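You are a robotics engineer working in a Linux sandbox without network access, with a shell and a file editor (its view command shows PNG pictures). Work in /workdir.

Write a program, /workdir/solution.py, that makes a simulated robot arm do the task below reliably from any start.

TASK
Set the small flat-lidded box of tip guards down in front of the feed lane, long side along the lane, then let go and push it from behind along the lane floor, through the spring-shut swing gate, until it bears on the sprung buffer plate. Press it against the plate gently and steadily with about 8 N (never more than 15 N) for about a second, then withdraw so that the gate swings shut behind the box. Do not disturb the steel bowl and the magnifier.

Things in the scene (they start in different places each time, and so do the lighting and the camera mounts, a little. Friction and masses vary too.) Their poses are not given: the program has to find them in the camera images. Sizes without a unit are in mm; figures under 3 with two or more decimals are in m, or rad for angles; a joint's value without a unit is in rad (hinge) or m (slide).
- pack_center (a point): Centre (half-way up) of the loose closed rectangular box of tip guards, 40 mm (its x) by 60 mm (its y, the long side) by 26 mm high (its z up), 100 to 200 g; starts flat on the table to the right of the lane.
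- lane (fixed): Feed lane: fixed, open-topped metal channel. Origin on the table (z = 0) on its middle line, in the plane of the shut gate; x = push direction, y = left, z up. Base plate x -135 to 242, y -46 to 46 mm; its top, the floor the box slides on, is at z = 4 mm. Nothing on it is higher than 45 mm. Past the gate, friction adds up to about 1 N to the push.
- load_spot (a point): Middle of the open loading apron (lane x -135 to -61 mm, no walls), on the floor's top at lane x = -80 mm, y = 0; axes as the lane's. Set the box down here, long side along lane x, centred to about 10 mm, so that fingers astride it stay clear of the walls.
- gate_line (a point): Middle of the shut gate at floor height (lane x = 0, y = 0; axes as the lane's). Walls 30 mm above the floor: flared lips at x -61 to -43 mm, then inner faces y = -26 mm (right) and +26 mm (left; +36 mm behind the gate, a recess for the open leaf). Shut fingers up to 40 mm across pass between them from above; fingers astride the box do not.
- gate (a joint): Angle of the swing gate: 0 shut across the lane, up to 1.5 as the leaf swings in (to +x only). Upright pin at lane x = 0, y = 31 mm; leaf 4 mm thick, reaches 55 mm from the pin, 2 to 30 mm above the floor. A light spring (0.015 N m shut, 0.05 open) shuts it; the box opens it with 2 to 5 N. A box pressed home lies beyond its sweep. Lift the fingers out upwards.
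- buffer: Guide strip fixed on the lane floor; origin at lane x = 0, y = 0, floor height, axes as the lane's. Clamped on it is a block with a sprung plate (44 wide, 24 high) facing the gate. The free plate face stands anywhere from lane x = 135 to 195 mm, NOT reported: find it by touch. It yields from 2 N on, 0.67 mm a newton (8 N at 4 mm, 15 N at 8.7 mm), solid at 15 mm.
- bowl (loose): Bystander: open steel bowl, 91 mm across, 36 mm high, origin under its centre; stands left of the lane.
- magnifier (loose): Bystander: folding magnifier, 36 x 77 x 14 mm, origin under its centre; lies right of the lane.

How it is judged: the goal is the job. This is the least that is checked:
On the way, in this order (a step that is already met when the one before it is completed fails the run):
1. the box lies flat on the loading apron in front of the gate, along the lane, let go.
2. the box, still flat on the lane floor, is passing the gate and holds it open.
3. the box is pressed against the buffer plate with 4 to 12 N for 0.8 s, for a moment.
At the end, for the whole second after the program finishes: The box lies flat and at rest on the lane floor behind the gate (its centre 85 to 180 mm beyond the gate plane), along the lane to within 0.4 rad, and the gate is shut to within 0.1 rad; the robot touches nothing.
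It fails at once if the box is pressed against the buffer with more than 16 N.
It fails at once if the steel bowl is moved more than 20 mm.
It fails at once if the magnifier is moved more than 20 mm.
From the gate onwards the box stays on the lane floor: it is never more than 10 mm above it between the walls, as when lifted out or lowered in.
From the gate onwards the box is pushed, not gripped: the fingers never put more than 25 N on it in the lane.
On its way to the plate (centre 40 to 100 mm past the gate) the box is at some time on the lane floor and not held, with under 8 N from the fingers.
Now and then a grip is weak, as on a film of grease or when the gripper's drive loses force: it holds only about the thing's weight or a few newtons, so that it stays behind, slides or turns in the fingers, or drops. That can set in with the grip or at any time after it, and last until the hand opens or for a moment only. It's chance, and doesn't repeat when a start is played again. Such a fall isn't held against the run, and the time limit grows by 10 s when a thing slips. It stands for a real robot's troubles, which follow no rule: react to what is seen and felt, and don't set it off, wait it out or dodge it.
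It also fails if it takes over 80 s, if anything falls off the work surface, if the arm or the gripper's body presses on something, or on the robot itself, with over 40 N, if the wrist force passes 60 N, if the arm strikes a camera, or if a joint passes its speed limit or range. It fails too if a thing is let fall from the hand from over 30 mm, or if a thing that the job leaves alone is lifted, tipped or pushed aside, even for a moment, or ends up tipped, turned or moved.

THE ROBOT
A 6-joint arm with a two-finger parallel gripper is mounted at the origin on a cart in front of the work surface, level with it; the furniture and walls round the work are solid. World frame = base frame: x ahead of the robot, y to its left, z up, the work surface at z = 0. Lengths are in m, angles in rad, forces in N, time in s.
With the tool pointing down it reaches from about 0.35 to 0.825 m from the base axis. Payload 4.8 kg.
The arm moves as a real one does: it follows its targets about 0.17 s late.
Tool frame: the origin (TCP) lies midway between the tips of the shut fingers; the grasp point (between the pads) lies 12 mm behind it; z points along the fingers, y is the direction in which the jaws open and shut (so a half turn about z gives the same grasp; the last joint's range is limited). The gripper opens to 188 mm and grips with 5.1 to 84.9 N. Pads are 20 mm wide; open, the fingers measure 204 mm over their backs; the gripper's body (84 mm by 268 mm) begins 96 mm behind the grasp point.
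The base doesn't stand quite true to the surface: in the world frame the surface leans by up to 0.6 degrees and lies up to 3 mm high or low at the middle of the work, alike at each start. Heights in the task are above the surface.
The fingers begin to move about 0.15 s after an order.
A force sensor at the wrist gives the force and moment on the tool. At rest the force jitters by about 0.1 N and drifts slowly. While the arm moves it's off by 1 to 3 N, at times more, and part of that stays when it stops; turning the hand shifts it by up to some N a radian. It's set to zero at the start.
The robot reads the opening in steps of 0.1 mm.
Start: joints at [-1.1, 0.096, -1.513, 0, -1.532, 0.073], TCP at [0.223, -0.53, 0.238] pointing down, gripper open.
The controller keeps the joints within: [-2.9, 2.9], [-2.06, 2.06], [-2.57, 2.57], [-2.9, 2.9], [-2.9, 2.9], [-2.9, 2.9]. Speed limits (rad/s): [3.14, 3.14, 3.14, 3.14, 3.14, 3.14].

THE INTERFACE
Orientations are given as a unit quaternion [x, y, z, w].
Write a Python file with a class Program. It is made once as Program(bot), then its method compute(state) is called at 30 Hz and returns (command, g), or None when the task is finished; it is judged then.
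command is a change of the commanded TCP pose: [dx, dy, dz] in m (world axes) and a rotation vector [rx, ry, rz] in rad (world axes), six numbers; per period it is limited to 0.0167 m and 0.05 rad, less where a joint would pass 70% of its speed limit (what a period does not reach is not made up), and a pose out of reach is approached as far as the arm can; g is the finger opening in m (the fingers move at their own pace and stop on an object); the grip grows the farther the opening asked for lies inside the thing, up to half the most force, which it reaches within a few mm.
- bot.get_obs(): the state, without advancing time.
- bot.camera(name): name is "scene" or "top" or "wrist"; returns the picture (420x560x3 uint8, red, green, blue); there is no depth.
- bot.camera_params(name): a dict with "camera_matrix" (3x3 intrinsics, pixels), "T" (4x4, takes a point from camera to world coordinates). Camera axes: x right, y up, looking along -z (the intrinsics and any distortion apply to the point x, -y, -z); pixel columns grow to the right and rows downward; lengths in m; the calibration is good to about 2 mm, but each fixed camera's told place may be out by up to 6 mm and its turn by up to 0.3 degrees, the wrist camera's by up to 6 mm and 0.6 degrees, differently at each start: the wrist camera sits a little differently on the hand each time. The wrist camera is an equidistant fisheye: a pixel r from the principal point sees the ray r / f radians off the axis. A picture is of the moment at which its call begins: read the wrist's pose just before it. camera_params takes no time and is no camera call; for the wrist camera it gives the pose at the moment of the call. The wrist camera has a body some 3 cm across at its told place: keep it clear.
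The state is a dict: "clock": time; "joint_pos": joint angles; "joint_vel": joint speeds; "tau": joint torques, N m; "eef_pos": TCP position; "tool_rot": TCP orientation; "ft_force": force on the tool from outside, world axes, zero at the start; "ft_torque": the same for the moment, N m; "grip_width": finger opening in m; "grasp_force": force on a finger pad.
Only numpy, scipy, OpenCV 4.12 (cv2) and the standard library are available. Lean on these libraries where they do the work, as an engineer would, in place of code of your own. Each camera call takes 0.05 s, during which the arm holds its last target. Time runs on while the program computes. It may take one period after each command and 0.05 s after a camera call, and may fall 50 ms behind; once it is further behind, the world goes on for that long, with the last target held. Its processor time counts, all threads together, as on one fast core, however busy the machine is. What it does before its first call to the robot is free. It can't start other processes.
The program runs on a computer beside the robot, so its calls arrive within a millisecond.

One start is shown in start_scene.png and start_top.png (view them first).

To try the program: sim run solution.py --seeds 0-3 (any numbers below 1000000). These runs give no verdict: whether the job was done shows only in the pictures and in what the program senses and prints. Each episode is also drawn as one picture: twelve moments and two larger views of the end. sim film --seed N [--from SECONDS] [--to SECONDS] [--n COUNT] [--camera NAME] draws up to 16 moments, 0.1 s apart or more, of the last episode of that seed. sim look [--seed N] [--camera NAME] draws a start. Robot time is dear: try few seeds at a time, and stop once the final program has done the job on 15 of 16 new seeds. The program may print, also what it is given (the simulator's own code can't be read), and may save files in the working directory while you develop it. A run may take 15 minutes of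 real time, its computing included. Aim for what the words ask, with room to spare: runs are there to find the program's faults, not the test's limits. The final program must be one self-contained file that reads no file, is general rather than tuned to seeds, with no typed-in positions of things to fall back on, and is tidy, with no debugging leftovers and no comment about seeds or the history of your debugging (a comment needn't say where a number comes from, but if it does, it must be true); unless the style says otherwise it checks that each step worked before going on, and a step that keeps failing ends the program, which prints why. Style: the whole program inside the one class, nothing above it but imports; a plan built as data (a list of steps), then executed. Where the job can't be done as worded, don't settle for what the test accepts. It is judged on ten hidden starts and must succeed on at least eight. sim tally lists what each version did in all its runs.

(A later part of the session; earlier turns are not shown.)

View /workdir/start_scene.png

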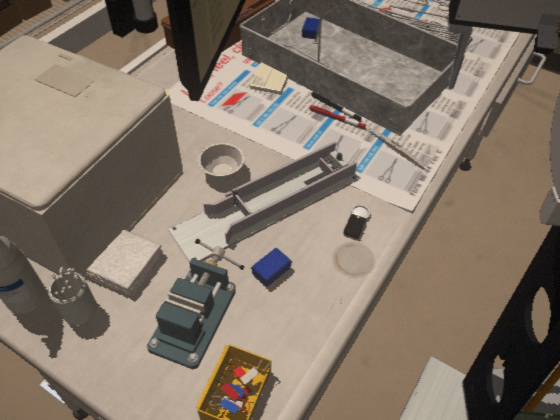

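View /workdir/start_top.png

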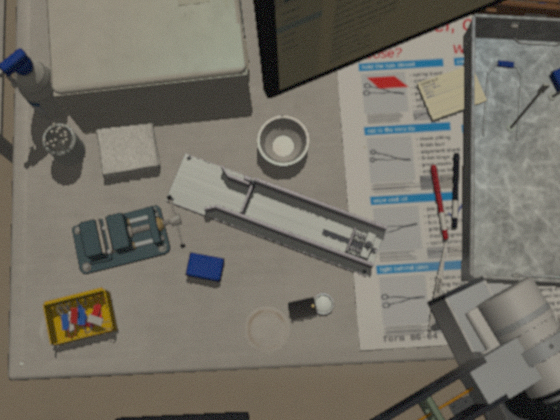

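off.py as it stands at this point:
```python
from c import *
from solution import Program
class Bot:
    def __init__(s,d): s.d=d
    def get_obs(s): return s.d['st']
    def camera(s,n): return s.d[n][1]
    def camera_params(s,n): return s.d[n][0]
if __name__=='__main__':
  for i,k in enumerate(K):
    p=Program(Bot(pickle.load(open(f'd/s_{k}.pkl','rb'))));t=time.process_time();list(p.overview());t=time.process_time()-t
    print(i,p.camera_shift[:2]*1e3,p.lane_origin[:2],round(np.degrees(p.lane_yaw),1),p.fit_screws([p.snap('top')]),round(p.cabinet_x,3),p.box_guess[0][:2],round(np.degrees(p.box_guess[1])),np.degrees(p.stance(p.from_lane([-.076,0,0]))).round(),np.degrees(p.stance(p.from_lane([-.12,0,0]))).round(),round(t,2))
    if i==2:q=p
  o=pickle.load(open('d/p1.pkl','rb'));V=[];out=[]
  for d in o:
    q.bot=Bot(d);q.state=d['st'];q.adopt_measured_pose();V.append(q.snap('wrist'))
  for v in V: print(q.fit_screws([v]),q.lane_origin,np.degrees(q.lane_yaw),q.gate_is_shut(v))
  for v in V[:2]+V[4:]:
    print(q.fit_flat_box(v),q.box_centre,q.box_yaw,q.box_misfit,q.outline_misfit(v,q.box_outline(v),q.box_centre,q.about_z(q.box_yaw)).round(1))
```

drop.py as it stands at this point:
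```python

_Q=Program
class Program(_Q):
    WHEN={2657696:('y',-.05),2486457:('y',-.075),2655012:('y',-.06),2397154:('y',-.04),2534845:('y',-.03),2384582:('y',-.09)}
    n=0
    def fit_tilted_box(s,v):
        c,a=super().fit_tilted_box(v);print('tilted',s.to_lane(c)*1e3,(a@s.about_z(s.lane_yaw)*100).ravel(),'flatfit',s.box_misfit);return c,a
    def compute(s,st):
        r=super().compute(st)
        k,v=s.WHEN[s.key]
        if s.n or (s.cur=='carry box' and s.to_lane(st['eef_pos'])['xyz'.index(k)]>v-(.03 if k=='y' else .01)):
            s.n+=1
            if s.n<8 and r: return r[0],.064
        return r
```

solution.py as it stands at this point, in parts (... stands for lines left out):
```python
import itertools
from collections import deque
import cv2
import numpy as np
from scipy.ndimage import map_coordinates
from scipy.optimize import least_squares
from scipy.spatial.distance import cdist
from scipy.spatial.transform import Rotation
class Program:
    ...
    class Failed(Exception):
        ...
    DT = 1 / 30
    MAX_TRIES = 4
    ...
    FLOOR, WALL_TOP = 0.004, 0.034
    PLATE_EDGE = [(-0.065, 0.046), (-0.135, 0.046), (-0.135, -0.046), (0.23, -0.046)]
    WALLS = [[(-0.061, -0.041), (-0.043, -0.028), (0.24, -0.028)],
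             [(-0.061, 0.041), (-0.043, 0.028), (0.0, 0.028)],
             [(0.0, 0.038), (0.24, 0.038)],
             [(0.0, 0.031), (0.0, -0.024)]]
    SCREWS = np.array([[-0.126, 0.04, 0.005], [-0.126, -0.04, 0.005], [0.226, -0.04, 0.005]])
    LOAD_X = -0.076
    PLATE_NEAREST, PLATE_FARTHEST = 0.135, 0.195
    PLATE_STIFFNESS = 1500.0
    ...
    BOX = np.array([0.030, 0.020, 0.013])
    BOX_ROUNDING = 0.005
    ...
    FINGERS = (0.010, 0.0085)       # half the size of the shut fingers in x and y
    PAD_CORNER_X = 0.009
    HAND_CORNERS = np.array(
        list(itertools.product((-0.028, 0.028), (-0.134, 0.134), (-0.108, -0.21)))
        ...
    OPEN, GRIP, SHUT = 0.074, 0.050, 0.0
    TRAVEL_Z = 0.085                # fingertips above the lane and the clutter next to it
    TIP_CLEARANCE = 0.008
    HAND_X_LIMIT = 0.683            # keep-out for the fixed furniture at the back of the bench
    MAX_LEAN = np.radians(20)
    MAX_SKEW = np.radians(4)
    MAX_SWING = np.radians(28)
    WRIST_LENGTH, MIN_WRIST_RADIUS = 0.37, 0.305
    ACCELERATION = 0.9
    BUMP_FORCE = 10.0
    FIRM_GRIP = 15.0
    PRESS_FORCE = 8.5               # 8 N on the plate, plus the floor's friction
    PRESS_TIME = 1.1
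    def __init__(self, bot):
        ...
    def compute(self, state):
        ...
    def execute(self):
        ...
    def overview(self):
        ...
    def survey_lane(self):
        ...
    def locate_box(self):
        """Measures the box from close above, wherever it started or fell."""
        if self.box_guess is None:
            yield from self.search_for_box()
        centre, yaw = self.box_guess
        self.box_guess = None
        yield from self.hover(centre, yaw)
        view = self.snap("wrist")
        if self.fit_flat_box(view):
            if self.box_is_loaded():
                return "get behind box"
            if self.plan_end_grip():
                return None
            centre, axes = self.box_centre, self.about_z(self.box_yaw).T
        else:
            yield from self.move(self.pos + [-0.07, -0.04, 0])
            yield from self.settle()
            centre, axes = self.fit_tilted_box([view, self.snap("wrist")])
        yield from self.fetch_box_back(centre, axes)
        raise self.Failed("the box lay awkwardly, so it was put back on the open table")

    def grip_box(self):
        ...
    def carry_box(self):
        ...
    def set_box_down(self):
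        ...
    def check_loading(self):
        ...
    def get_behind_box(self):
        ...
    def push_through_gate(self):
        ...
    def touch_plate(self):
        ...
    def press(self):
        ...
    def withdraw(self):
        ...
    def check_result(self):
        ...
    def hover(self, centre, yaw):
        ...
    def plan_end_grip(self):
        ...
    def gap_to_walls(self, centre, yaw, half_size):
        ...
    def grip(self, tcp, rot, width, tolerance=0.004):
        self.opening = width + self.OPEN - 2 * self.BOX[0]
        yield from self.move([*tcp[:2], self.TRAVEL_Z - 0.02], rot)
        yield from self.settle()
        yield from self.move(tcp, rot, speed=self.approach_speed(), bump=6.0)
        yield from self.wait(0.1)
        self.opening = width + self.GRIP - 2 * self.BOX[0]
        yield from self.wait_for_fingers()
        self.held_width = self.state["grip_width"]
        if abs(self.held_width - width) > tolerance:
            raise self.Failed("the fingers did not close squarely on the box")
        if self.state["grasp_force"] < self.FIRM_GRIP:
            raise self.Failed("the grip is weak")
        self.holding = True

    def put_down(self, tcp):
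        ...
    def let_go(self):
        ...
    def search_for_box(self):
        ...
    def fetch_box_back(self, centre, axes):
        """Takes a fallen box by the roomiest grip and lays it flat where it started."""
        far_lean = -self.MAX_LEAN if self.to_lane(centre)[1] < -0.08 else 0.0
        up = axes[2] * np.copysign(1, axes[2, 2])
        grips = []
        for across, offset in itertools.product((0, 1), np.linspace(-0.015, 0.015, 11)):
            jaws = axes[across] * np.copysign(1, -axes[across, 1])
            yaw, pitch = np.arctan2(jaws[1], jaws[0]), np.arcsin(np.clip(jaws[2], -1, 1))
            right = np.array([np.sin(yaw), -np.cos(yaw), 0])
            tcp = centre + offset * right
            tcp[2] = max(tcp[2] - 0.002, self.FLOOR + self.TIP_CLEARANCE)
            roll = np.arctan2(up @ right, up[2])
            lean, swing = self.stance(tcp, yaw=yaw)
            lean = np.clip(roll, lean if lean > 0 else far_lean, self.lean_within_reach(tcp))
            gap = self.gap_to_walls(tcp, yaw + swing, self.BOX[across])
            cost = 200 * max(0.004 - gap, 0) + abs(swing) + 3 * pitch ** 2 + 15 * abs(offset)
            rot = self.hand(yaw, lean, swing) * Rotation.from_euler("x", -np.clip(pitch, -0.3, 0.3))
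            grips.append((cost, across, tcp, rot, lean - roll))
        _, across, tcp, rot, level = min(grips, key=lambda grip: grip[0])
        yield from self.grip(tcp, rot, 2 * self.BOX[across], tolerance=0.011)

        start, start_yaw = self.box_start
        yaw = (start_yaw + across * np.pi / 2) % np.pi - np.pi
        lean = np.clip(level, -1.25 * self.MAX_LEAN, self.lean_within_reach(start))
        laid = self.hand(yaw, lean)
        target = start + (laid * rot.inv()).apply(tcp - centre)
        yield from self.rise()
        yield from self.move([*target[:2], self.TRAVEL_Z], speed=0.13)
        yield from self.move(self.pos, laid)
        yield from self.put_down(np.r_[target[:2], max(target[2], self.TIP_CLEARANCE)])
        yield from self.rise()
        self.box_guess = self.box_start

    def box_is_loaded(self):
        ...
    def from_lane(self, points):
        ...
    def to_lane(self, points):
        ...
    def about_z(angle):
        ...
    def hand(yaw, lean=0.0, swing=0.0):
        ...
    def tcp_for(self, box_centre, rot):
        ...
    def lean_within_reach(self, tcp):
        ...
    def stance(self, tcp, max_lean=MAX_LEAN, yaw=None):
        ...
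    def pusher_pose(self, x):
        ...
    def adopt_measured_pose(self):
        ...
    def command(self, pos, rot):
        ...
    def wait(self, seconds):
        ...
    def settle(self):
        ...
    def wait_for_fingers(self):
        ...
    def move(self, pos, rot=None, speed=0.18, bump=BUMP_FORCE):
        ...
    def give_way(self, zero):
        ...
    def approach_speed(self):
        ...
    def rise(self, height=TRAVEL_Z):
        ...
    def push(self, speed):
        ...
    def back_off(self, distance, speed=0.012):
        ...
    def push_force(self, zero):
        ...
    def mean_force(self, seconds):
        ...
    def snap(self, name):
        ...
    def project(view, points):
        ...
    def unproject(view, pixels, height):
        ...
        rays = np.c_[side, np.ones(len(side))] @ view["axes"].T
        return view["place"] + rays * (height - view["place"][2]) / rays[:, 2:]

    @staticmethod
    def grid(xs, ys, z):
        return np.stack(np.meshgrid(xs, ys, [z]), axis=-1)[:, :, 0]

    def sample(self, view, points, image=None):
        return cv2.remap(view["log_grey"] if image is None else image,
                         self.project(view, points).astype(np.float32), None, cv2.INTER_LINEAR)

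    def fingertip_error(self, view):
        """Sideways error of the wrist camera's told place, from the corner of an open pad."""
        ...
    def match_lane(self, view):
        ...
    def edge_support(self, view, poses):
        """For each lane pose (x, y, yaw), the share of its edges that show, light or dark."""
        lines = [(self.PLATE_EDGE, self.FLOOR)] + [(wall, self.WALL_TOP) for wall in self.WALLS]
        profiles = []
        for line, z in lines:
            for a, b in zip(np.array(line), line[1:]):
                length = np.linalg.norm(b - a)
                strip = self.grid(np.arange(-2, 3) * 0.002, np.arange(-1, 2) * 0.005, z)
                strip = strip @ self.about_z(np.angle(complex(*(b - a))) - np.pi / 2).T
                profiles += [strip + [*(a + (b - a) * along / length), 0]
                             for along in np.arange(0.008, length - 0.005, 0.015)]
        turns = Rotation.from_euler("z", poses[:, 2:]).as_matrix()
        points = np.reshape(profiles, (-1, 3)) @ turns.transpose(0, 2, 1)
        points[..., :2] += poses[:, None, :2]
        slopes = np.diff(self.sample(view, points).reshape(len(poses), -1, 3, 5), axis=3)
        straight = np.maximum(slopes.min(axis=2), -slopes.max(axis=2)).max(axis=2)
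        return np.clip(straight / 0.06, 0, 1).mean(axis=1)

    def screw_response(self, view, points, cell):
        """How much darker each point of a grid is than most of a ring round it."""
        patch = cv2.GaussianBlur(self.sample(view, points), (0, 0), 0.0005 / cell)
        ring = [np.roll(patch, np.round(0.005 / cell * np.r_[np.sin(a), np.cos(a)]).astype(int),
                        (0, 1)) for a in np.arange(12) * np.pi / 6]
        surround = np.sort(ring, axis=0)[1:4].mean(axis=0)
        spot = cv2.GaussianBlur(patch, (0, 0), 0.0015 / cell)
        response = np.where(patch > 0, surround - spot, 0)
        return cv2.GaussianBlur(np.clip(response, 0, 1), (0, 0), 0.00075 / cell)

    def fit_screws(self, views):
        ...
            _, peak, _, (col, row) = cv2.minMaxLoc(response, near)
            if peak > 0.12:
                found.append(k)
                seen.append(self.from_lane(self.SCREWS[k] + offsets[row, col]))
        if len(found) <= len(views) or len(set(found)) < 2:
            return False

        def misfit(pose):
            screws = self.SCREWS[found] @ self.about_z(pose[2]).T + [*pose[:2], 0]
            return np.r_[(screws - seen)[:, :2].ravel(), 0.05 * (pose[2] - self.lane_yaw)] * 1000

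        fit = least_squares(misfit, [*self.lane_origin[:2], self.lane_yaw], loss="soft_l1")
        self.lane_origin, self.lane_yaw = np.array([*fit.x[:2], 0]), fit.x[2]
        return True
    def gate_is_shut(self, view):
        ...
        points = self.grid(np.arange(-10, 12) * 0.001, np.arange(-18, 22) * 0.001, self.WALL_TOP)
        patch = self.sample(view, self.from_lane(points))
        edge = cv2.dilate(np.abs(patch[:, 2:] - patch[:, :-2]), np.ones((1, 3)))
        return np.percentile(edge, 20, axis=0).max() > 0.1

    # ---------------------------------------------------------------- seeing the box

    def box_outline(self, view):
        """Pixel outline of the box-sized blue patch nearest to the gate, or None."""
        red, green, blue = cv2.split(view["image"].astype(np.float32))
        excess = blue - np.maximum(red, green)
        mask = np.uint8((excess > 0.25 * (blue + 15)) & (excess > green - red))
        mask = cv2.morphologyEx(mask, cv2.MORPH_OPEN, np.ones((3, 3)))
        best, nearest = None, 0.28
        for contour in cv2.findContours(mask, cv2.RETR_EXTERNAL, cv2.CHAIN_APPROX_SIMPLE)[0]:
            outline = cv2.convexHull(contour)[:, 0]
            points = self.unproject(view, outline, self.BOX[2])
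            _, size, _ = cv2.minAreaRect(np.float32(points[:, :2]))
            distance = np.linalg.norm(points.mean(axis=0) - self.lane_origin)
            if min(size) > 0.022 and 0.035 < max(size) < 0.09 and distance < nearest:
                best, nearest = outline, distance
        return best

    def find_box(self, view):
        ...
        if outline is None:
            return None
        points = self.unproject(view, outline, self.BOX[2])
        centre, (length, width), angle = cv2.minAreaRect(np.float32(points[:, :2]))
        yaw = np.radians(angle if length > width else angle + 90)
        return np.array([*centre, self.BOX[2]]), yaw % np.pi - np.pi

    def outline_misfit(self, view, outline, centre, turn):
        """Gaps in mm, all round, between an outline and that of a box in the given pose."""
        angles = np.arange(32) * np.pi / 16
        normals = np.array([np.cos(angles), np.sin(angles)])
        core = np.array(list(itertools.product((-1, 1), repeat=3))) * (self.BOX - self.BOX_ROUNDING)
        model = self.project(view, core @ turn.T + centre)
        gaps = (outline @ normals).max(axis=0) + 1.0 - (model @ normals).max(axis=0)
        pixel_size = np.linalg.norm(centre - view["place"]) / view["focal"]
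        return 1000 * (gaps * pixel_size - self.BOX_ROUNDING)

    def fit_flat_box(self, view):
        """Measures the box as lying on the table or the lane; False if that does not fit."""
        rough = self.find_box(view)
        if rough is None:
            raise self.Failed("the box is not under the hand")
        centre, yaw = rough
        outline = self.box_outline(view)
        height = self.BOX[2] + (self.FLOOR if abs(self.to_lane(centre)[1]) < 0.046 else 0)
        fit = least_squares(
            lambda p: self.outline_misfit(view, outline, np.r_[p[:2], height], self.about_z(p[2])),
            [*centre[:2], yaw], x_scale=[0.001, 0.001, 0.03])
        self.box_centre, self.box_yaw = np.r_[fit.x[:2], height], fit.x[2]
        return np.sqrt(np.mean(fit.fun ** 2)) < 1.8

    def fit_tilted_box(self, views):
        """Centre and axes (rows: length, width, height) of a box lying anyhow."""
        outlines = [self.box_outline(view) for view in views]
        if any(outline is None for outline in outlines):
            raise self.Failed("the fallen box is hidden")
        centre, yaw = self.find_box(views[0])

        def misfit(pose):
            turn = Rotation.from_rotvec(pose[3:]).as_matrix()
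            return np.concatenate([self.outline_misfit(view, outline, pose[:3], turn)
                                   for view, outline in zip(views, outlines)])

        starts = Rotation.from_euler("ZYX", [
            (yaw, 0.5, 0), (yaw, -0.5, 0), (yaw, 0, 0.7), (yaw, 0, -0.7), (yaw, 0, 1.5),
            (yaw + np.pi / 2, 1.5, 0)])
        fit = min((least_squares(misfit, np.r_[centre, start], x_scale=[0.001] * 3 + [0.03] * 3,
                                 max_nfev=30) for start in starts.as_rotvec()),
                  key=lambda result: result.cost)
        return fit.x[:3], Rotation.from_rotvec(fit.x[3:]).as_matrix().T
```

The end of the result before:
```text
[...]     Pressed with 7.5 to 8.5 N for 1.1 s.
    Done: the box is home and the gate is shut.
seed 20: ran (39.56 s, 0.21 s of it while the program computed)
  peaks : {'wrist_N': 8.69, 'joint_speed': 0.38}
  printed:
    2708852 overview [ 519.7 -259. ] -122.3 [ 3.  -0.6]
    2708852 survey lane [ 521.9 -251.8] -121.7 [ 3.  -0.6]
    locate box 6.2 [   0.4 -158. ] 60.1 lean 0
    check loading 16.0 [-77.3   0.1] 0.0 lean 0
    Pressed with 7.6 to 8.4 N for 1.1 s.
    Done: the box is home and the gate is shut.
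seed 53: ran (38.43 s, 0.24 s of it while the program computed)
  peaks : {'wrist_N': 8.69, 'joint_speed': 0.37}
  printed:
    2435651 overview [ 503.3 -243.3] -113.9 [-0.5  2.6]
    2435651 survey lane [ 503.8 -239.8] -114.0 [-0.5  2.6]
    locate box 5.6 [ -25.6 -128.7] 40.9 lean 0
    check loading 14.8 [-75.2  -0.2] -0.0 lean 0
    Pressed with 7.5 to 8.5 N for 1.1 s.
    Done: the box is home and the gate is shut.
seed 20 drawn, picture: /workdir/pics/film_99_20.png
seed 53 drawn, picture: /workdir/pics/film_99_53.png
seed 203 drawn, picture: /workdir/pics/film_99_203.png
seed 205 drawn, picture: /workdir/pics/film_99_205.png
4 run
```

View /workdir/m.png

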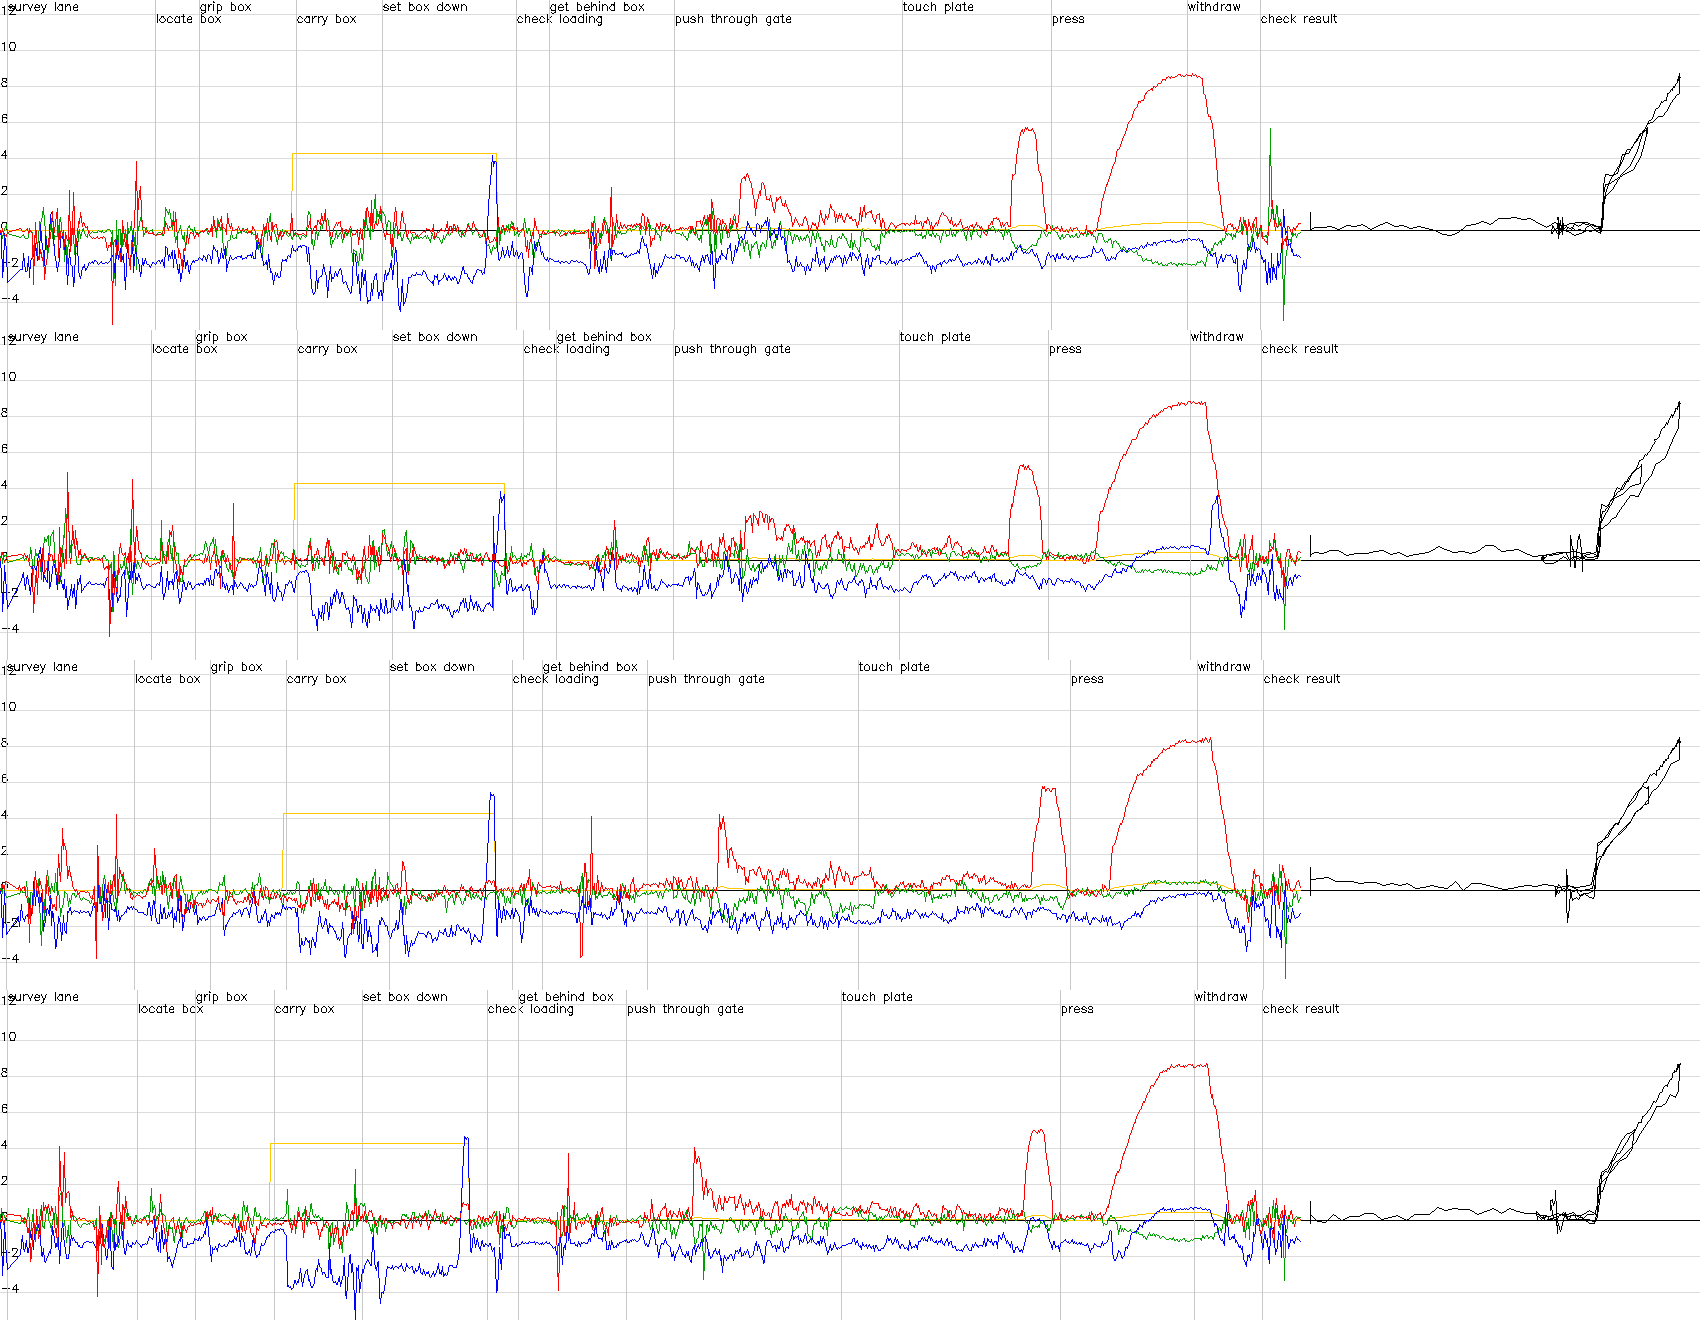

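```bash
cd /workdir; sed -i 's/PLATE_EDGE/BASE_EDGE/g; s/def sample(self, view, points, image=None):/def sample(self, view, points):/; s/view\["log_grey"\] if image is None else image,/view["log_grey"],/' solution.py; grep -n 'self.sample(' solution.py; md5sum solution.py; sim run solution.py --seeds 300-307 | tee f1.txt | sed 's/(forces.*limit)//' | grep -v -e printed -e drawn
```

```text
599:        slopes = np.diff(self.sample(view, points).reshape(len(poses), -1, 3, 5), axis=3)
605:        patch = cv2.GaussianBlur(self.sample(view, points), (0, 0), 0.0005 / cell)
647:        patch = self.sample(view, self.from_lane(points))
3a6d54774dfcb47a999e06da0a98d577  solution.py
seed 300: ran (37.08 s, 0.23 s of it while the program computed)
  peaks : {'wrist_N': 8.76, 'joint_speed': 0.42}
    Pressed with 7.6 to 8.3 N for 1.1 s.
    Done: the box is home and the gate is shut.
seed 301: ran (52.92 s, 0.23 s of it while the program computed)
  peaks : {'wrist_N': 7.59, 'joint_speed': 0.41}
    'locate box' failed at 16.2 s: the box lay awkwardly, so it was put back on the open table
    'locate box' failed at 28.1 s: the box lay awkwardly, so it was put back on the open table
    'locate box' failed at 36.0 s: the box slipped out of the fingers
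    Giving up at 'locate box': the box lay awkwardly, so it was put back on the open table
seed 302: ran (35.87 s, 0.22 s of it while the program computed)
  peaks : {'wrist_N': 8.44, 'joint_speed': 0.35}
    Pressed with 7.5 to 8.5 N for 1.1 s.
    Done: the box is home and the gate is shut.
seed 303: ran (36.06 s, 0.21 s of it while the program computed)
  peaks : {'wrist_N': 8.6, 'joint_speed': 0.39}
    Pressed with 7.5 to 8.7 N for 1.1 s.
    Done: the box is home and the gate is shut.
seed 304: ran (34.45 s, 0.13 s of it while the program computed)
  peaks : {'wrist_N': 8.49, 'joint_speed': 0.19}
    Pressed with 7.6 to 8.6 N for 1.1 s.
    Done: the box is home and the gate is shut.
seed 305: ran (36.03 s, 0.18 s of it while the program computed)
  peaks : {'wrist_N': 8.66, 'joint_speed': 0.31}
    Pressed with 7.6 to 8.4 N for 1.1 s.
    Done: the box is home and the gate is shut.
seed 306: ran (35.28 s, 0.23 s of it while the program computed)
  peaks : {'wrist_N': 8.71, 'joint_speed': 0.19}
    Pressed with 7.6 to 8.6 N for 1.1 s.
    Done: the box is home and the gate is shut.
seed 307: ran (37.52 s, 0.17 s of it while the program computed)
  peaks : {'wrist_N': 9.03, 'joint_speed': 0.38}
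    Pressed with 7.5 to 8.4 N for 1.1 s.
    Done: the box is home and the gate is shut.
8 run
```

```bash
cd /workdir; cat solution.py dbg.py > dev.py; cat >> dev.py <<'E'
    def fetch_box_back(s,c,a):
        print(c*1e3,a*100); s.failures['locate box']=9
        yield from s.wait(.1)
E
sim run dev.py --seeds 301 | tee o.txt; k=$(grep overview o.txt | awk '{print $1}'); python3 -c "
from off import *
log,V,o,yaw=pickle.load(open('d/r_$k.pkl','rb'))
p=Program(Bot({'st':log[0][1]}));p.lane_origin=o;p.lane_yaw=yaw
v=V[4][1];print(p.fit_flat_box(v));ol=p.box_outline(v);print(p.outline_misfit(v,ol,p.box_centre,p.about_z(p.box_yaw)).round(1))
im=cv2.resize((255*(v['image'][...,::-1]/255)**.7).astype('u1'),None,fx=6,fy=6,interpolation=0);cv2.polylines(im,[ol*6+3],True,(0,0,255));cv2.imwrite('m.png',im[1000:1700,1100:2100]);print(v['image'][185:255:3,262])"
```

View /workdir/m.png

```text
seed 301: ran (7.7 s, 0.2 s of it while the program computed)
  peaks (forces smoothed over 0.04 s; joint_speed as a share of its limit): {'wrist_N': 3.97, 'joint_speed': 0.19}
  printed:
    2422498 overview [ 510.3 -265.5] -121.7 [3.  2.3]
    2422498 survey lane [ 513.  -256.2] -121.5 [3.  2.3]
    [ 395.5 -203.4    5.6] [[-57.8 -78.4 -22.6]
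     [ 48.6 -55.3  67.7]
     [-65.6  28.2  70.1]]
    Giving up at 'locate box': the box lay awkwardly, so it was put back on the open table
seed 301 drawn, picture: /workdir/pics/film_108_301.png
1 run
False
[ 0.2 -0.6 -1.9 -3.2 -4.6 -6.  -6.2 -3.5 -0.7 -1.3 -1.8 -2.  -2.3 -2.6 -3.1 -3.2 -3.1 -2.7 -2.4 -1.9 -1.5 -2.  -2.5 -2.7 -3.2 -5.1 -4.3 -3.4 -2.6
 -1.9 -1.3 -0.5]
[[139 127 108]
 [136 124 106]
 [136 124 107]
 [ 92  88  84]
 [ 75  70  74]
 [ 76  77 104]
 [ 74  76 113]
 [ 74  78 115]
 [ 71  76 112]
 [ 69  73 111]
 [ 70  75 113]
 [ 70  75 112]
 [ 71  76 111]
 [ 71  75 112]
 [ 69  74 111]
 [ 69  71  95]
 [ 68  66  83]
 [ 71  78 115]
 [ 66  67  87]
 [ 52  52  76]
 [155 143 121]
 [154 141 120]
 [153 140 119]
 [153 138 118]]
```

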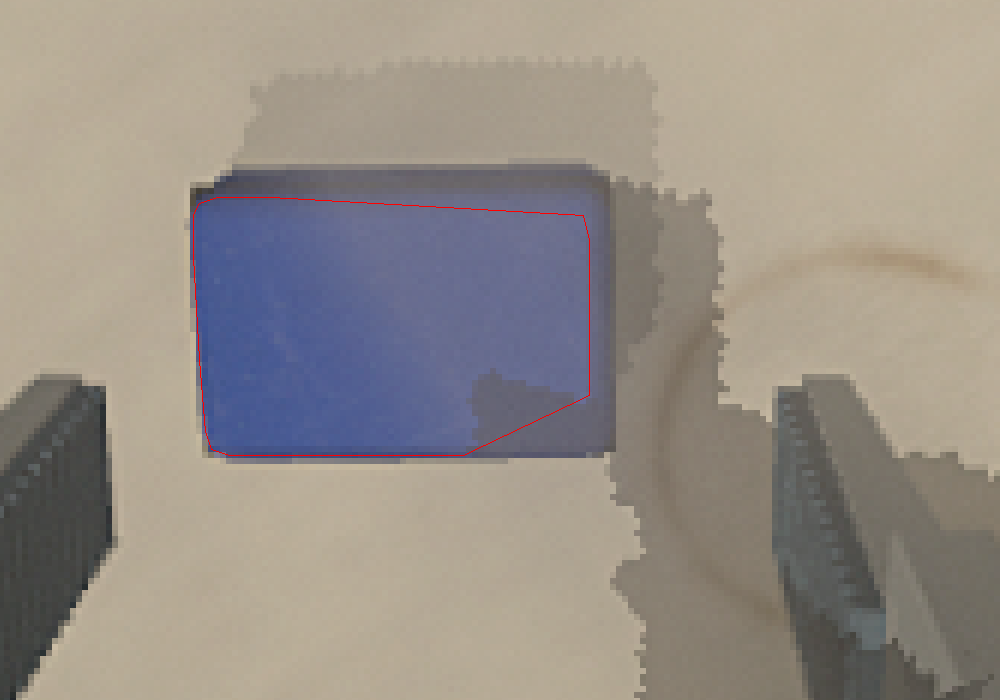

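```bash
cd /workdir; cp solution.py old.py; python3 - <<'E'
s=open('solution.py').read()
def rep(a,b):
    global s
    assert s.count(a)==1,a
    s=s.replace(a,b)
def between(a,b,new):
    global s
    i=s.index(a);j=s.index(b,i);s=s[:i]+new+s[j:]
between('    def box_outline','    def outline_misfit','''    def box_outlines(self, view):
        """Outlines of box-sized blue patches near the gate, from deep blue to pale with glare."""
        red, green, blue = cv2.split(view["image"].astype(np.float32))
        # The last term rules out turquoise.
        blueness = (blue - np.maximum(red, 2 * green - red)) / (blue + 15)
        outlines = []
        for threshold in (0.2, 0.12, 0.05, -0.02, -0.09):
            mask = cv2.morphologyEx(np.uint8(blueness > threshold), cv2.MORPH_OPEN, np.ones((3, 3)))
            for contour in cv2.findContours(mask, cv2.RETR_LIST, cv2.CHAIN_APPROX_SIMPLE)[0]:
                left, top, width, height = cv2.boundingRect(contour)
                patch = blueness[top:top + height, left:left + width]
                if patch.size < 300 or np.mean(patch > max(threshold, 0.12)) < 0.15:
                    continue
                outline = cv2.convexHull(contour)[:, 0]
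                centre, _, size = self.footprint(view, outline)
                near = np.linalg.norm(centre - self.lane_origin) < 0.28
                if near and min(size) > 0.022 and 0.035 < max(size) < 0.09:
                    outlines.append(outline)
        return outlines

    def footprint(self, view, outline):
        """Centre, heading and size of the rectangle round an outline, at the box's height."""
        points = self.unproject(view, outline, self.BOX[2])
        centre, size, angle = cv2.minAreaRect(np.float32(points[:, :2]))
        yaw = np.radians(angle if size[0] > size[1] else angle + 90)
        return np.array([*centre, self.BOX[2]]), yaw, size

''')
between('    def fit_flat_box','    def fit_tilted_box','''    def fit_outline(self, view, outline):
        """Centre, heading (-pi to 0) and misfit of a box lying flat on the table or the lane."""
        centre, yaw, _ = self.footprint(view, outline)
        height = self.BOX[2] + (self.FLOOR if abs(self.to_lane(centre)[1]) < 0.046 else 0)
        fit = least_squares(
            lambda p: self.outline_misfit(view, outline, np.r_[p[:2], height], self.about_z(p[2])),
            [*centre[:2], yaw], x_scale=[0.001, 0.001, 0.03], ftol=1e-3)
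        return np.r_[fit.x[:2], height], fit.x[2] % np.pi - np.pi, np.sqrt(np.mean(fit.fun ** 2))

    def find_box(self, view):
        """The best fit to any of the outlines, or None."""
        return min((self.fit_outline(view, outline) for outline in self.box_outlines(view)),
                   key=lambda fit: fit[2], default=None)

    def fit_flat_box(self, view):
        """Measures the box as lying flat; False if that does not fit its outline."""
        found = self.find_box(view)
        if found is None:
            return False
        self.box_centre, self.box_yaw, misfit = found
        return misfit < 1.8

''')
between('        outlines = [self.box_outline(view)','        def misfit(pose):\n            turn','''        outlines = [self.box_outlines(view) for view in views]
        if not all(outlines):
            raise self.Failed("the box is hidden")
        centre, yaw, _ = self.footprint(views[0], outlines[0][0])

''')
rep('''self.outline_misfit(view, outline, pose[:3], turn)
                                   for view, outline in zip''','''self.outline_misfit(view, found[0], pose[:3], turn)
                                   for view, found in zip''')
between('        centre, yaw = self.box_guess','        yield from self.fetch_box_back','''        centre, yaw, _ = self.box_guess
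        self.box_guess = None
        yield from self.hover(centre, yaw)
        views = [self.snap("wrist")]
        flat = self.fit_flat_box(views[0])
        if not flat:
            yield from self.move(self.pos + [-0.07, -0.04, 0])
            yield from self.settle()
            views.append(self.snap("wrist"))
            flat = self.fit_flat_box(views[1]) and self.box_agrees_with(views[0])
        if not flat:
            centre, axes = self.fit_tilted_box(views)
        elif self.box_is_loaded():
            return "get behind box"
        elif self.plan_end_grip():
            return None
        else:
            centre, axes = self.box_centre, self.about_z(self.box_yaw).T
''')
rep("start, start_yaw = self.box_start","start, start_yaw, _ = self.box_start")
open('solution.py','w').write(s)
E
cat > off3.py <<'E'
from off import *
import glob,old
for f in sorted(glob.glob('d/r_*')):
    log,V,o,yaw=pickle.load(open(f,'rb'));r=[]
    p=Program(Bot({'st':log[0][1]}));p.lane_origin=o;p.lane_yaw=yaw
    q=old.Program(Bot({'st':log[0][1]}));q.lane_origin=o;q.lane_yaw=yaw
    for c,v in V[4:]:
        t=time.process_time();b=p.find_box(v);t=time.process_time()-t
        try: q.fit_flat_box(v);m=np.sqrt(np.mean(q.outline_misfit(v,q.box_outline(v),q.box_centre,q.about_z(q.box_yaw))**2))
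        except q.Failed: m=-1
        r.append('%s:%.1f/%.1f(%.1f)'%(c[0]+c.split()[-1][0],b[2],m,1e3*np.linalg.norm(b[0]-q.box_centre)) if b else 'NONE')
    print(f,*r,round(t,3))
E
python3 off3.py; cp o.txt o301.txt; python3 off2.py > o.txt; grep -c edge o.txt; grep FAIL o.txt; sed 's/.* n [0-9/]*//' o.txt | head -20 | cut -c1-22 | paste - - - -
```

```text
d/r_2353962.pkl lb:0.2/0.6(0.3) cl:0.2/0.5(0.3) cr:0.2/0.2(0.1) 0.018
d/r_2397154.pkl lb:0.6/0.6(0.1) lb:0.4/0.4(0.5) lb:0.4/0.4(0.0) lb:0.3/0.4(0.3) cl:0.4/0.3(0.0) cr:0.4/0.5(0.4) 0.015
d/r_2408636.pkl lb:0.3/0.3(0.0) lb:0.3/0.3(0.1) lb:0.3/0.4(0.2) cl:0.2/0.3(0.1) cr:0.4/0.4(0.1) 0.012
d/r_2416210.pkl lb:0.7/0.7(0.3) cl:0.9/0.9(0.0) cr:1.0/1.0(0.0) 0.013
d/r_2422498.pkl lb:0.5/3.0(3.1) lb:0.4/1.3(2.1) 0.011
d/r_2435651.pkl lb:0.4/0.6(0.7) cl:0.3/0.9(0.9) cr:0.3/0.3(0.1) 0.016
d/r_2443000.pkl lb:0.7/0.8(0.1) cl:0.8/0.9(0.1) cr:0.8/0.8(0.0) 0.012
d/r_2486457.pkl lb:0.9/0.9(0.3) lb:7.1/7.5(0.3) lb:0.7/0.7(0.4) cl:0.9/0.8(0.0) cr:1.1/1.1(0.0) 0.012
d/r_2505318.pkl lb:0.4/0.4(0.1) cl:0.2/0.3(0.1) cr:0.4/0.5(0.0) 0.013
d/r_2534845.pkl lb:0.3/0.3(0.2) lb:3.5/4.0(0.1) lb:3.8/4.1(0.1) lb:3.5/3.8(0.3) lb:0.2/0.2(0.0) cl:0.2/0.2(0.1) cr:0.2/0.1(0.1) 0.012
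d/r_2641892.pkl lb:0.6/0.6(0.6) cl:0.5/0.7(0.9) cr:0.4/0.4(0.1) 0.013
d/r_2644240.pkl lb:0.7/0.7(0.6) lb:0.8/0.8(0.0) lb:0.7/0.7(0.1) cl:0.6/0.7(0.0) cr:0.8/0.8(0.1) 0.012
d/r_2655012.pkl lb:0.6/0.6(0.5) lb:6.3/8.6(4.1) lb:2.5/4.8(2.5) lb:3.2/3.4(0.2) lb:3.5/3.7(0.3) lb:2.6/2.8(0.2) lb:3.2/3.4(0.2) lb:2.8/3.1(0.2) lb:3.4/3.5(0.1) lb:0.4/0.5(0.1) cl:0.4/0.5(0.4) 0.012
d/r_2657696.pkl lb:0.6/0.8(0.8) lb:0.6/0.9(0.6) lb:0.6/0.9(0.6) lb:2.9/3.3(0.1) lb:2.7/3.0(0.4) lb:3.0/3.1(0.4) lb:0.6/0.8(0.1) cl:0.5/0.5(0.1) cr:0.5/0.6(0.0) 0.013
d/r_2663710.pkl lb:0.3/0.6(0.5) cl:0.2/0.2(0.2) cr:0.2/0.2(0.0) 0.017
d/r_2708852.pkl lb:0.7/0.7(0.3) cl:0.6/0.7(0.5) cr:0.5/0.5(0.2) 0.013
62
 [ 0.439 -0.187] -73 [	 [ 0.405 -0.154] -91 [	 [ 0.419 -0.191] -130 	 [ 0.402 -0.178] -115 
 [ 0.437 -0.168] -123 	 [ 0.402 -0.169] -104 	 [ 0.403 -0.225] -106 	 [ 0.454 -0.146] -79 [
 [ 0.379 -0.193] -97 [	 [ 0.447 -0.23 ] -61 [	 [ 0.438 -0.174] -81 [	 [ 0.43  -0.158] -128 
 [ 0.407 -0.123] -125 	 [ 0.383 -0.167] -89 [	 [ 0.422 -0.212] -73 [	 [ 0.422 -0.136] -112 
 [ 0.395 -0.181] -74 [	 [ 0.442 -0.174] -90 [	 [ 0.399 -0.179] -98 [	 [ 0.441 -0.128] -99 [
```

```bash
cd /workdir; sed -i 's/ and self.box_agrees_with(views\[0\])//' solution.py
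python3 - <<'E'
import re
s=open('solution.py').read()
used=set(re.findall(r'self\.(\w+)\(',s));defs=set(re.findall(r'(?:def|class) (\w+)',s));print(used-defs,[d for d in defs if len(re.findall(r'\b'+d+r'\b',s))<2],[c for c in set(re.findall(r'\b[A-Z_]{3,}\b',s)) if s.count(c)<2],max(map(len,s.split('\n'))))
E
sed -i "s/,'flatfit',s.box_misfit//" drop.py; cat solution.py dbg.py drop.py > devd.py
F(){ sed 's/(forces.*limit)//' | grep -v -e printed -e drawn; }
sim run devd.py --seeds 10 | F; sim run solution.py --seeds 301 | F
```

```text
set() ['Program', '__init__', 'compute'] ['CHAIN_APPROX_NONE', 'ZYX', 'THRESH_OTSU', 'INTER_LINEAR', 'CHAIN_APPROX_SIMPLE', 'RETR_LIST', 'MORPH_OPEN', 'RETR_EXTERNAL', 'THRESH_BINARY_INV'] 102
seed 10: ran (45.08 s, 0.33 s of it while the program computed)
  peaks : {'wrist_N': 15.62, 'joint_speed': 0.57}
    2534845 overview [ 559.3 -267.9] -130.0 [3.6 5.1]
    2534845 survey lane [ 559. -268.] -129.4 [3.6 5.1]
    locate box 6.0 [   7.  -151.5] 51.0 lean 20
    'set box down' failed at 11.6 s: the box slipped out of the fingers
    tilted [-76.   22.   19.7] [-97.8  20.6   0.7  -1.8  -4.9 -99.9 -20.6 -97.7   5.2]
    'locate box' failed at 18.4 s: the hand met something on its way
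    tilted [-71.5  20.3  20.6] [-98.4  17.6  -0.6   0.4   5.8  99.8  17.6  98.3  -5.8]
    'locate box' failed at 26.3 s: the grip is weak
    tilted [-78.1  21.2  19.2] [-97.7  21.3   2.5   3.3   3.7  99.9  21.2  97.6  -4.4]
    'locate box' failed at 35.0 s: the grip is weak
    tilted [-51.6  16.7  19.5] [-87.2  47.7  11.1   9.3  -6.1  99.4  48.1  87.7   0.9]
    Giving up at 'locate box': the grip is weak
1 run
seed 301: ran (34.34 s, 0.19 s of it while the program computed)
  peaks : {'wrist_N': 8.45, 'joint_speed': 0.19}
    Pressed with 7.5 to 8.4 N for 1.1 s.
    Done: the box is home and the gate is shut.
1 run
```

```bash
cd /workdir; sed -i 's/"the grip is weak"/"the grip is weak or empty"/' solution.py; md5sum solution.py; sim run solution.py --seeds 400-407 | tee f1.txt | sed 's/(forces.*limit)//' | grep -v -e printed -e drawn
```

```text
a5a07c460d8a729903b1eb4bef5699d2  solution.py
seed 400: ran (38.71 s, 0.26 s of it while the program computed)
  peaks : {'wrist_N': 7.98, 'joint_speed': 0.23}
    Pressed with 7.5 to 8.5 N for 1.1 s.
    Done: the box is home and the gate is shut.
seed 401: ran (37.48 s, 0.27 s of it while the program computed)
  peaks : {'wrist_N': 8.55, 'joint_speed': 0.42}
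    Pressed with 7.5 to 8.5 N for 1.1 s.
    Done: the box is home and the gate is shut.
seed 402: ran (37.38 s, 0.27 s of it while the program computed)
  peaks : {'wrist_N': 8.56, 'joint_speed': 0.38}
    Pressed with 7.5 to 8.5 N for 1.1 s.
    Done: the box is home and the gate is shut.
seed 403: ran (35.57 s, 0.22 s of it while the program computed)
  peaks : {'wrist_N': 8.28, 'joint_speed': 0.41}
    Pressed with 7.7 to 8.4 N for 1.1 s.
    Done: the box is home and the gate is shut.
seed 404: ran (35.64 s, 0.19 s of it while the program computed)
  peaks : {'wrist_N': 8.61, 'joint_speed': 0.34}
    Pressed with 7.6 to 8.5 N for 1.1 s.
    Done: the box is home and the gate is shut.
seed 405: ran (35.55 s, 0.23 s of it while the program computed)
  peaks : {'wrist_N': 8.68, 'joint_speed': 0.38}
    Pressed with 7.6 to 8.5 N for 1.1 s.
    Done: the box is home and the gate is shut.
seed 406: ran (36.25 s, 0.23 s of it while the program computed)
  peaks : {'wrist_N': 8.96, 'joint_speed': 0.4}
    Pressed with 7.6 to 8.5 N for 1.1 s.
    Done: the box is home and the gate is shut.
seed 407: ran (36.68 s, 0.27 s of it while the program computed)
  peaks : {'wrist_N': 8.69, 'joint_speed': 0.36}
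    Pressed with 7.5 to 8.5 N for 1.1 s.
    Done: the box is home and the gate is shut.
8 run
```

```bash
cd /workdir; md5sum solution.py; sim run solution.py --seeds 408-415 | tee f2.txt | sed 's/(forces.*limit)//' | grep -v -e printed -e drawn; python3 -c "
import cv2,re,numpy as np
fs=re.findall(r'/workdir/\S+png',open('f1.txt').read()+open('f2.txt').read());print(len(fs))
I=[cv2.imread(f)[675:975,60:510] for f in fs]
cv2.imwrite('m.png',np.vstack([np.hstack(I[i:i+4]) for i in range(0,16,4)]))"; sim tally | tail -30
```

View /workdir/m.png

```text
a5a07c460d8a729903b1eb4bef5699d2  solution.py
seed 408: ran (38.38 s, 0.26 s of it while the program computed)
  peaks : {'wrist_N': 9.09, 'joint_speed': 0.53}
    Pressed with 7.6 to 8.6 N for 1.1 s.
    Done: the box is home and the gate is shut.
seed 409: ran (36.42 s, 0.27 s of it while the program computed)
  peaks : {'wrist_N': 8.67, 'joint_speed': 0.37}
    Pressed with 7.7 to 8.3 N for 1.1 s.
    Done: the box is home and the gate is shut.
seed 410: ran (34.6 s, 0.28 s of it while the program computed)
  peaks : {'wrist_N': 8.62, 'joint_speed': 0.33}
    Pressed with 7.5 to 8.4 N for 1.1 s.
    Done: the box is home and the gate is shut.
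seed 411: ran (35.54 s, 0.19 s of it while the program computed)
  peaks : {'wrist_N': 8.26, 'joint_speed': 0.41}
    Pressed with 7.6 to 8.5 N for 1.1 s.
    Done: the box is home and the gate is shut.
seed 412: ran (34.99 s, 0.14 s of it while the program computed)
  peaks : {'wrist_N': 9.82, 'joint_speed': 0.2}
    Pressed with 7.6 to 8.5 N for 1.1 s.
    Done: the box is home and the gate is shut.
seed 413: ran (34.98 s, 0.2 s of it while the program computed)
  peaks : {'wrist_N': 8.73, 'joint_speed': 0.19}
    Pressed with 7.5 to 8.4 N for 1.1 s.
    Done: the box is home and the gate is shut.
seed 414: ran (36.56 s, 0.21 s of it while the program computed)
  peaks : {'wrist_N': 8.44, 'joint_speed': 0.36}
    Pressed with 7.6 to 8.5 N for 1.1 s.
    Done: the box is home and the gate is shut.
seed 415: ran (39.05 s, 0.27 s of it while the program computed)
  peaks : {'wrist_N': 8.58, 'joint_speed': 0.4}
    Pressed with 7.5 to 8.4 N for 1.1 s.
    Done: the box is home and the gate is shut.
8 run
16
versions 1-5: 69 runs
version 6, devd.py: 3 runs, on seeds 0,3,5; peak wrist force 18 N, highest fall 43 mm, largest shift of a thing to be left alone 0 mm
version 7, devd.py: 4 runs, on seeds 3,6-7,10; peak wrist force 53 N, highest fall 50 mm, largest shift of a thing to be left alone 0 mm
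version 8, devd.py: 3 runs, on seeds 7-8,10; peak wrist force 9 N, highest fall 33 mm, largest shift of a thing to be left alone 0 mm
version 9, solution.py: 4 runs, on seeds 100-103; peak wrist force 9 N, highest fall 0 mm, largest shift of a thing to be left alone 0 mm
version 10, solution.py: 8 runs, on seeds 200-207; peak wrist force 23 N, highest fall 0 mm, largest shift of a thing to be left alone 0 mm
version 11, dev.py: 4 runs, on seeds 20,53,203,205; peak wrist force 2 N, highest fall 0 mm, largest shift of a thing to be left alone 0 mm
version 12, dev.py: 4 runs, on seeds 20,53,203,205; peak wrist force 9 N, highest fall 0 mm, largest shift of a thing to be left alone 0 mm
version 13, solution.py: 8 runs, on seeds 300-307; peak wrist force 9 N, highest fall 4 mm, largest shift of a thing to be left alone 0 mm
version 14, dev.py: 1 runs, on seeds 301; peak wrist force 4 N, highest fall 0 mm, largest shift of a thing to be left alone 0 mm
version 15, devd.py: 1 runs, on seeds 10; peak wrist force 16 N, highest fall 26 mm, largest shift of a thing to be left alone 0 mm
version 16, solution.py: 1 runs, on seeds 301; peak wrist force 8 N, highest fall 0 mm, largest shift of a thing to be left alone 0 mm
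version 17, solution.py as it stands: 16 runs, on seeds 400-415; peak wrist force 10 N, highest fall 0 mm, largest shift of a thing to be left alone 0 mm
```

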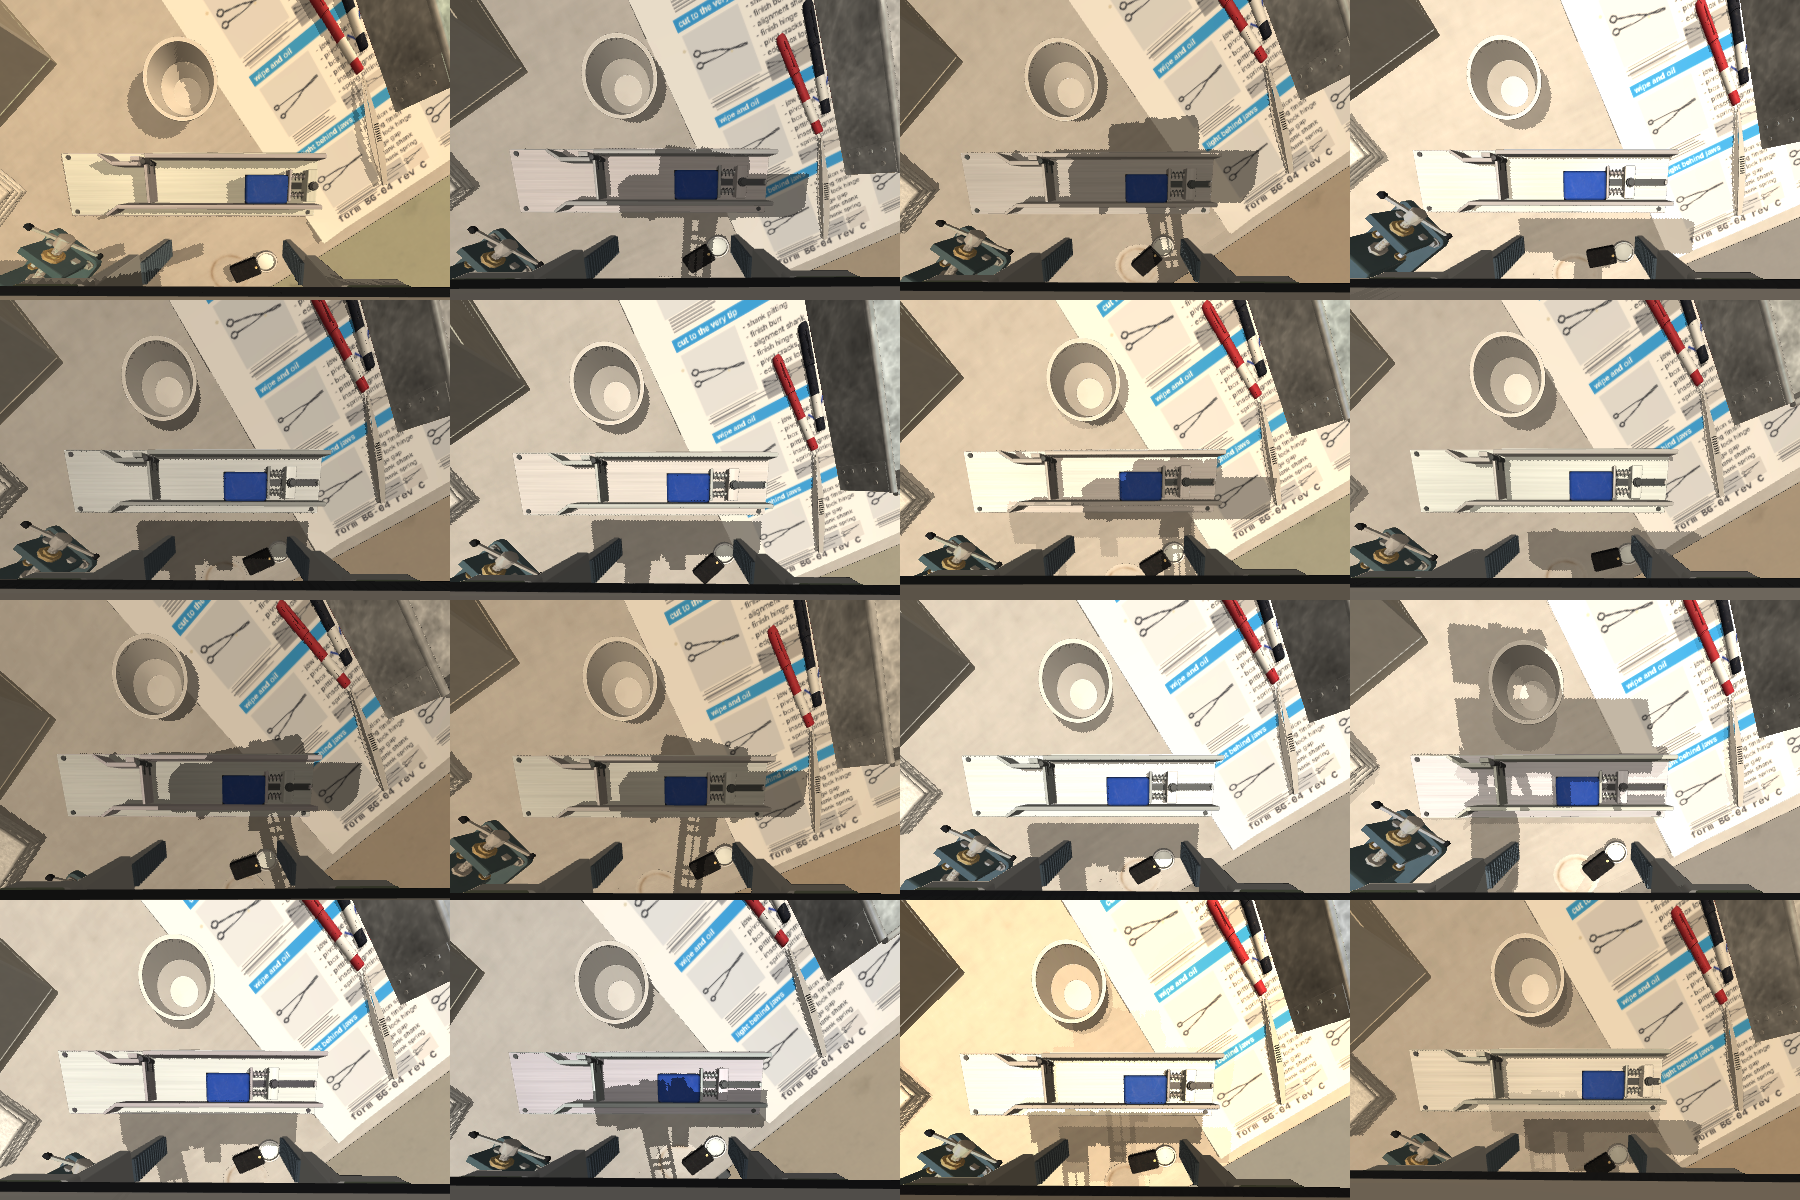

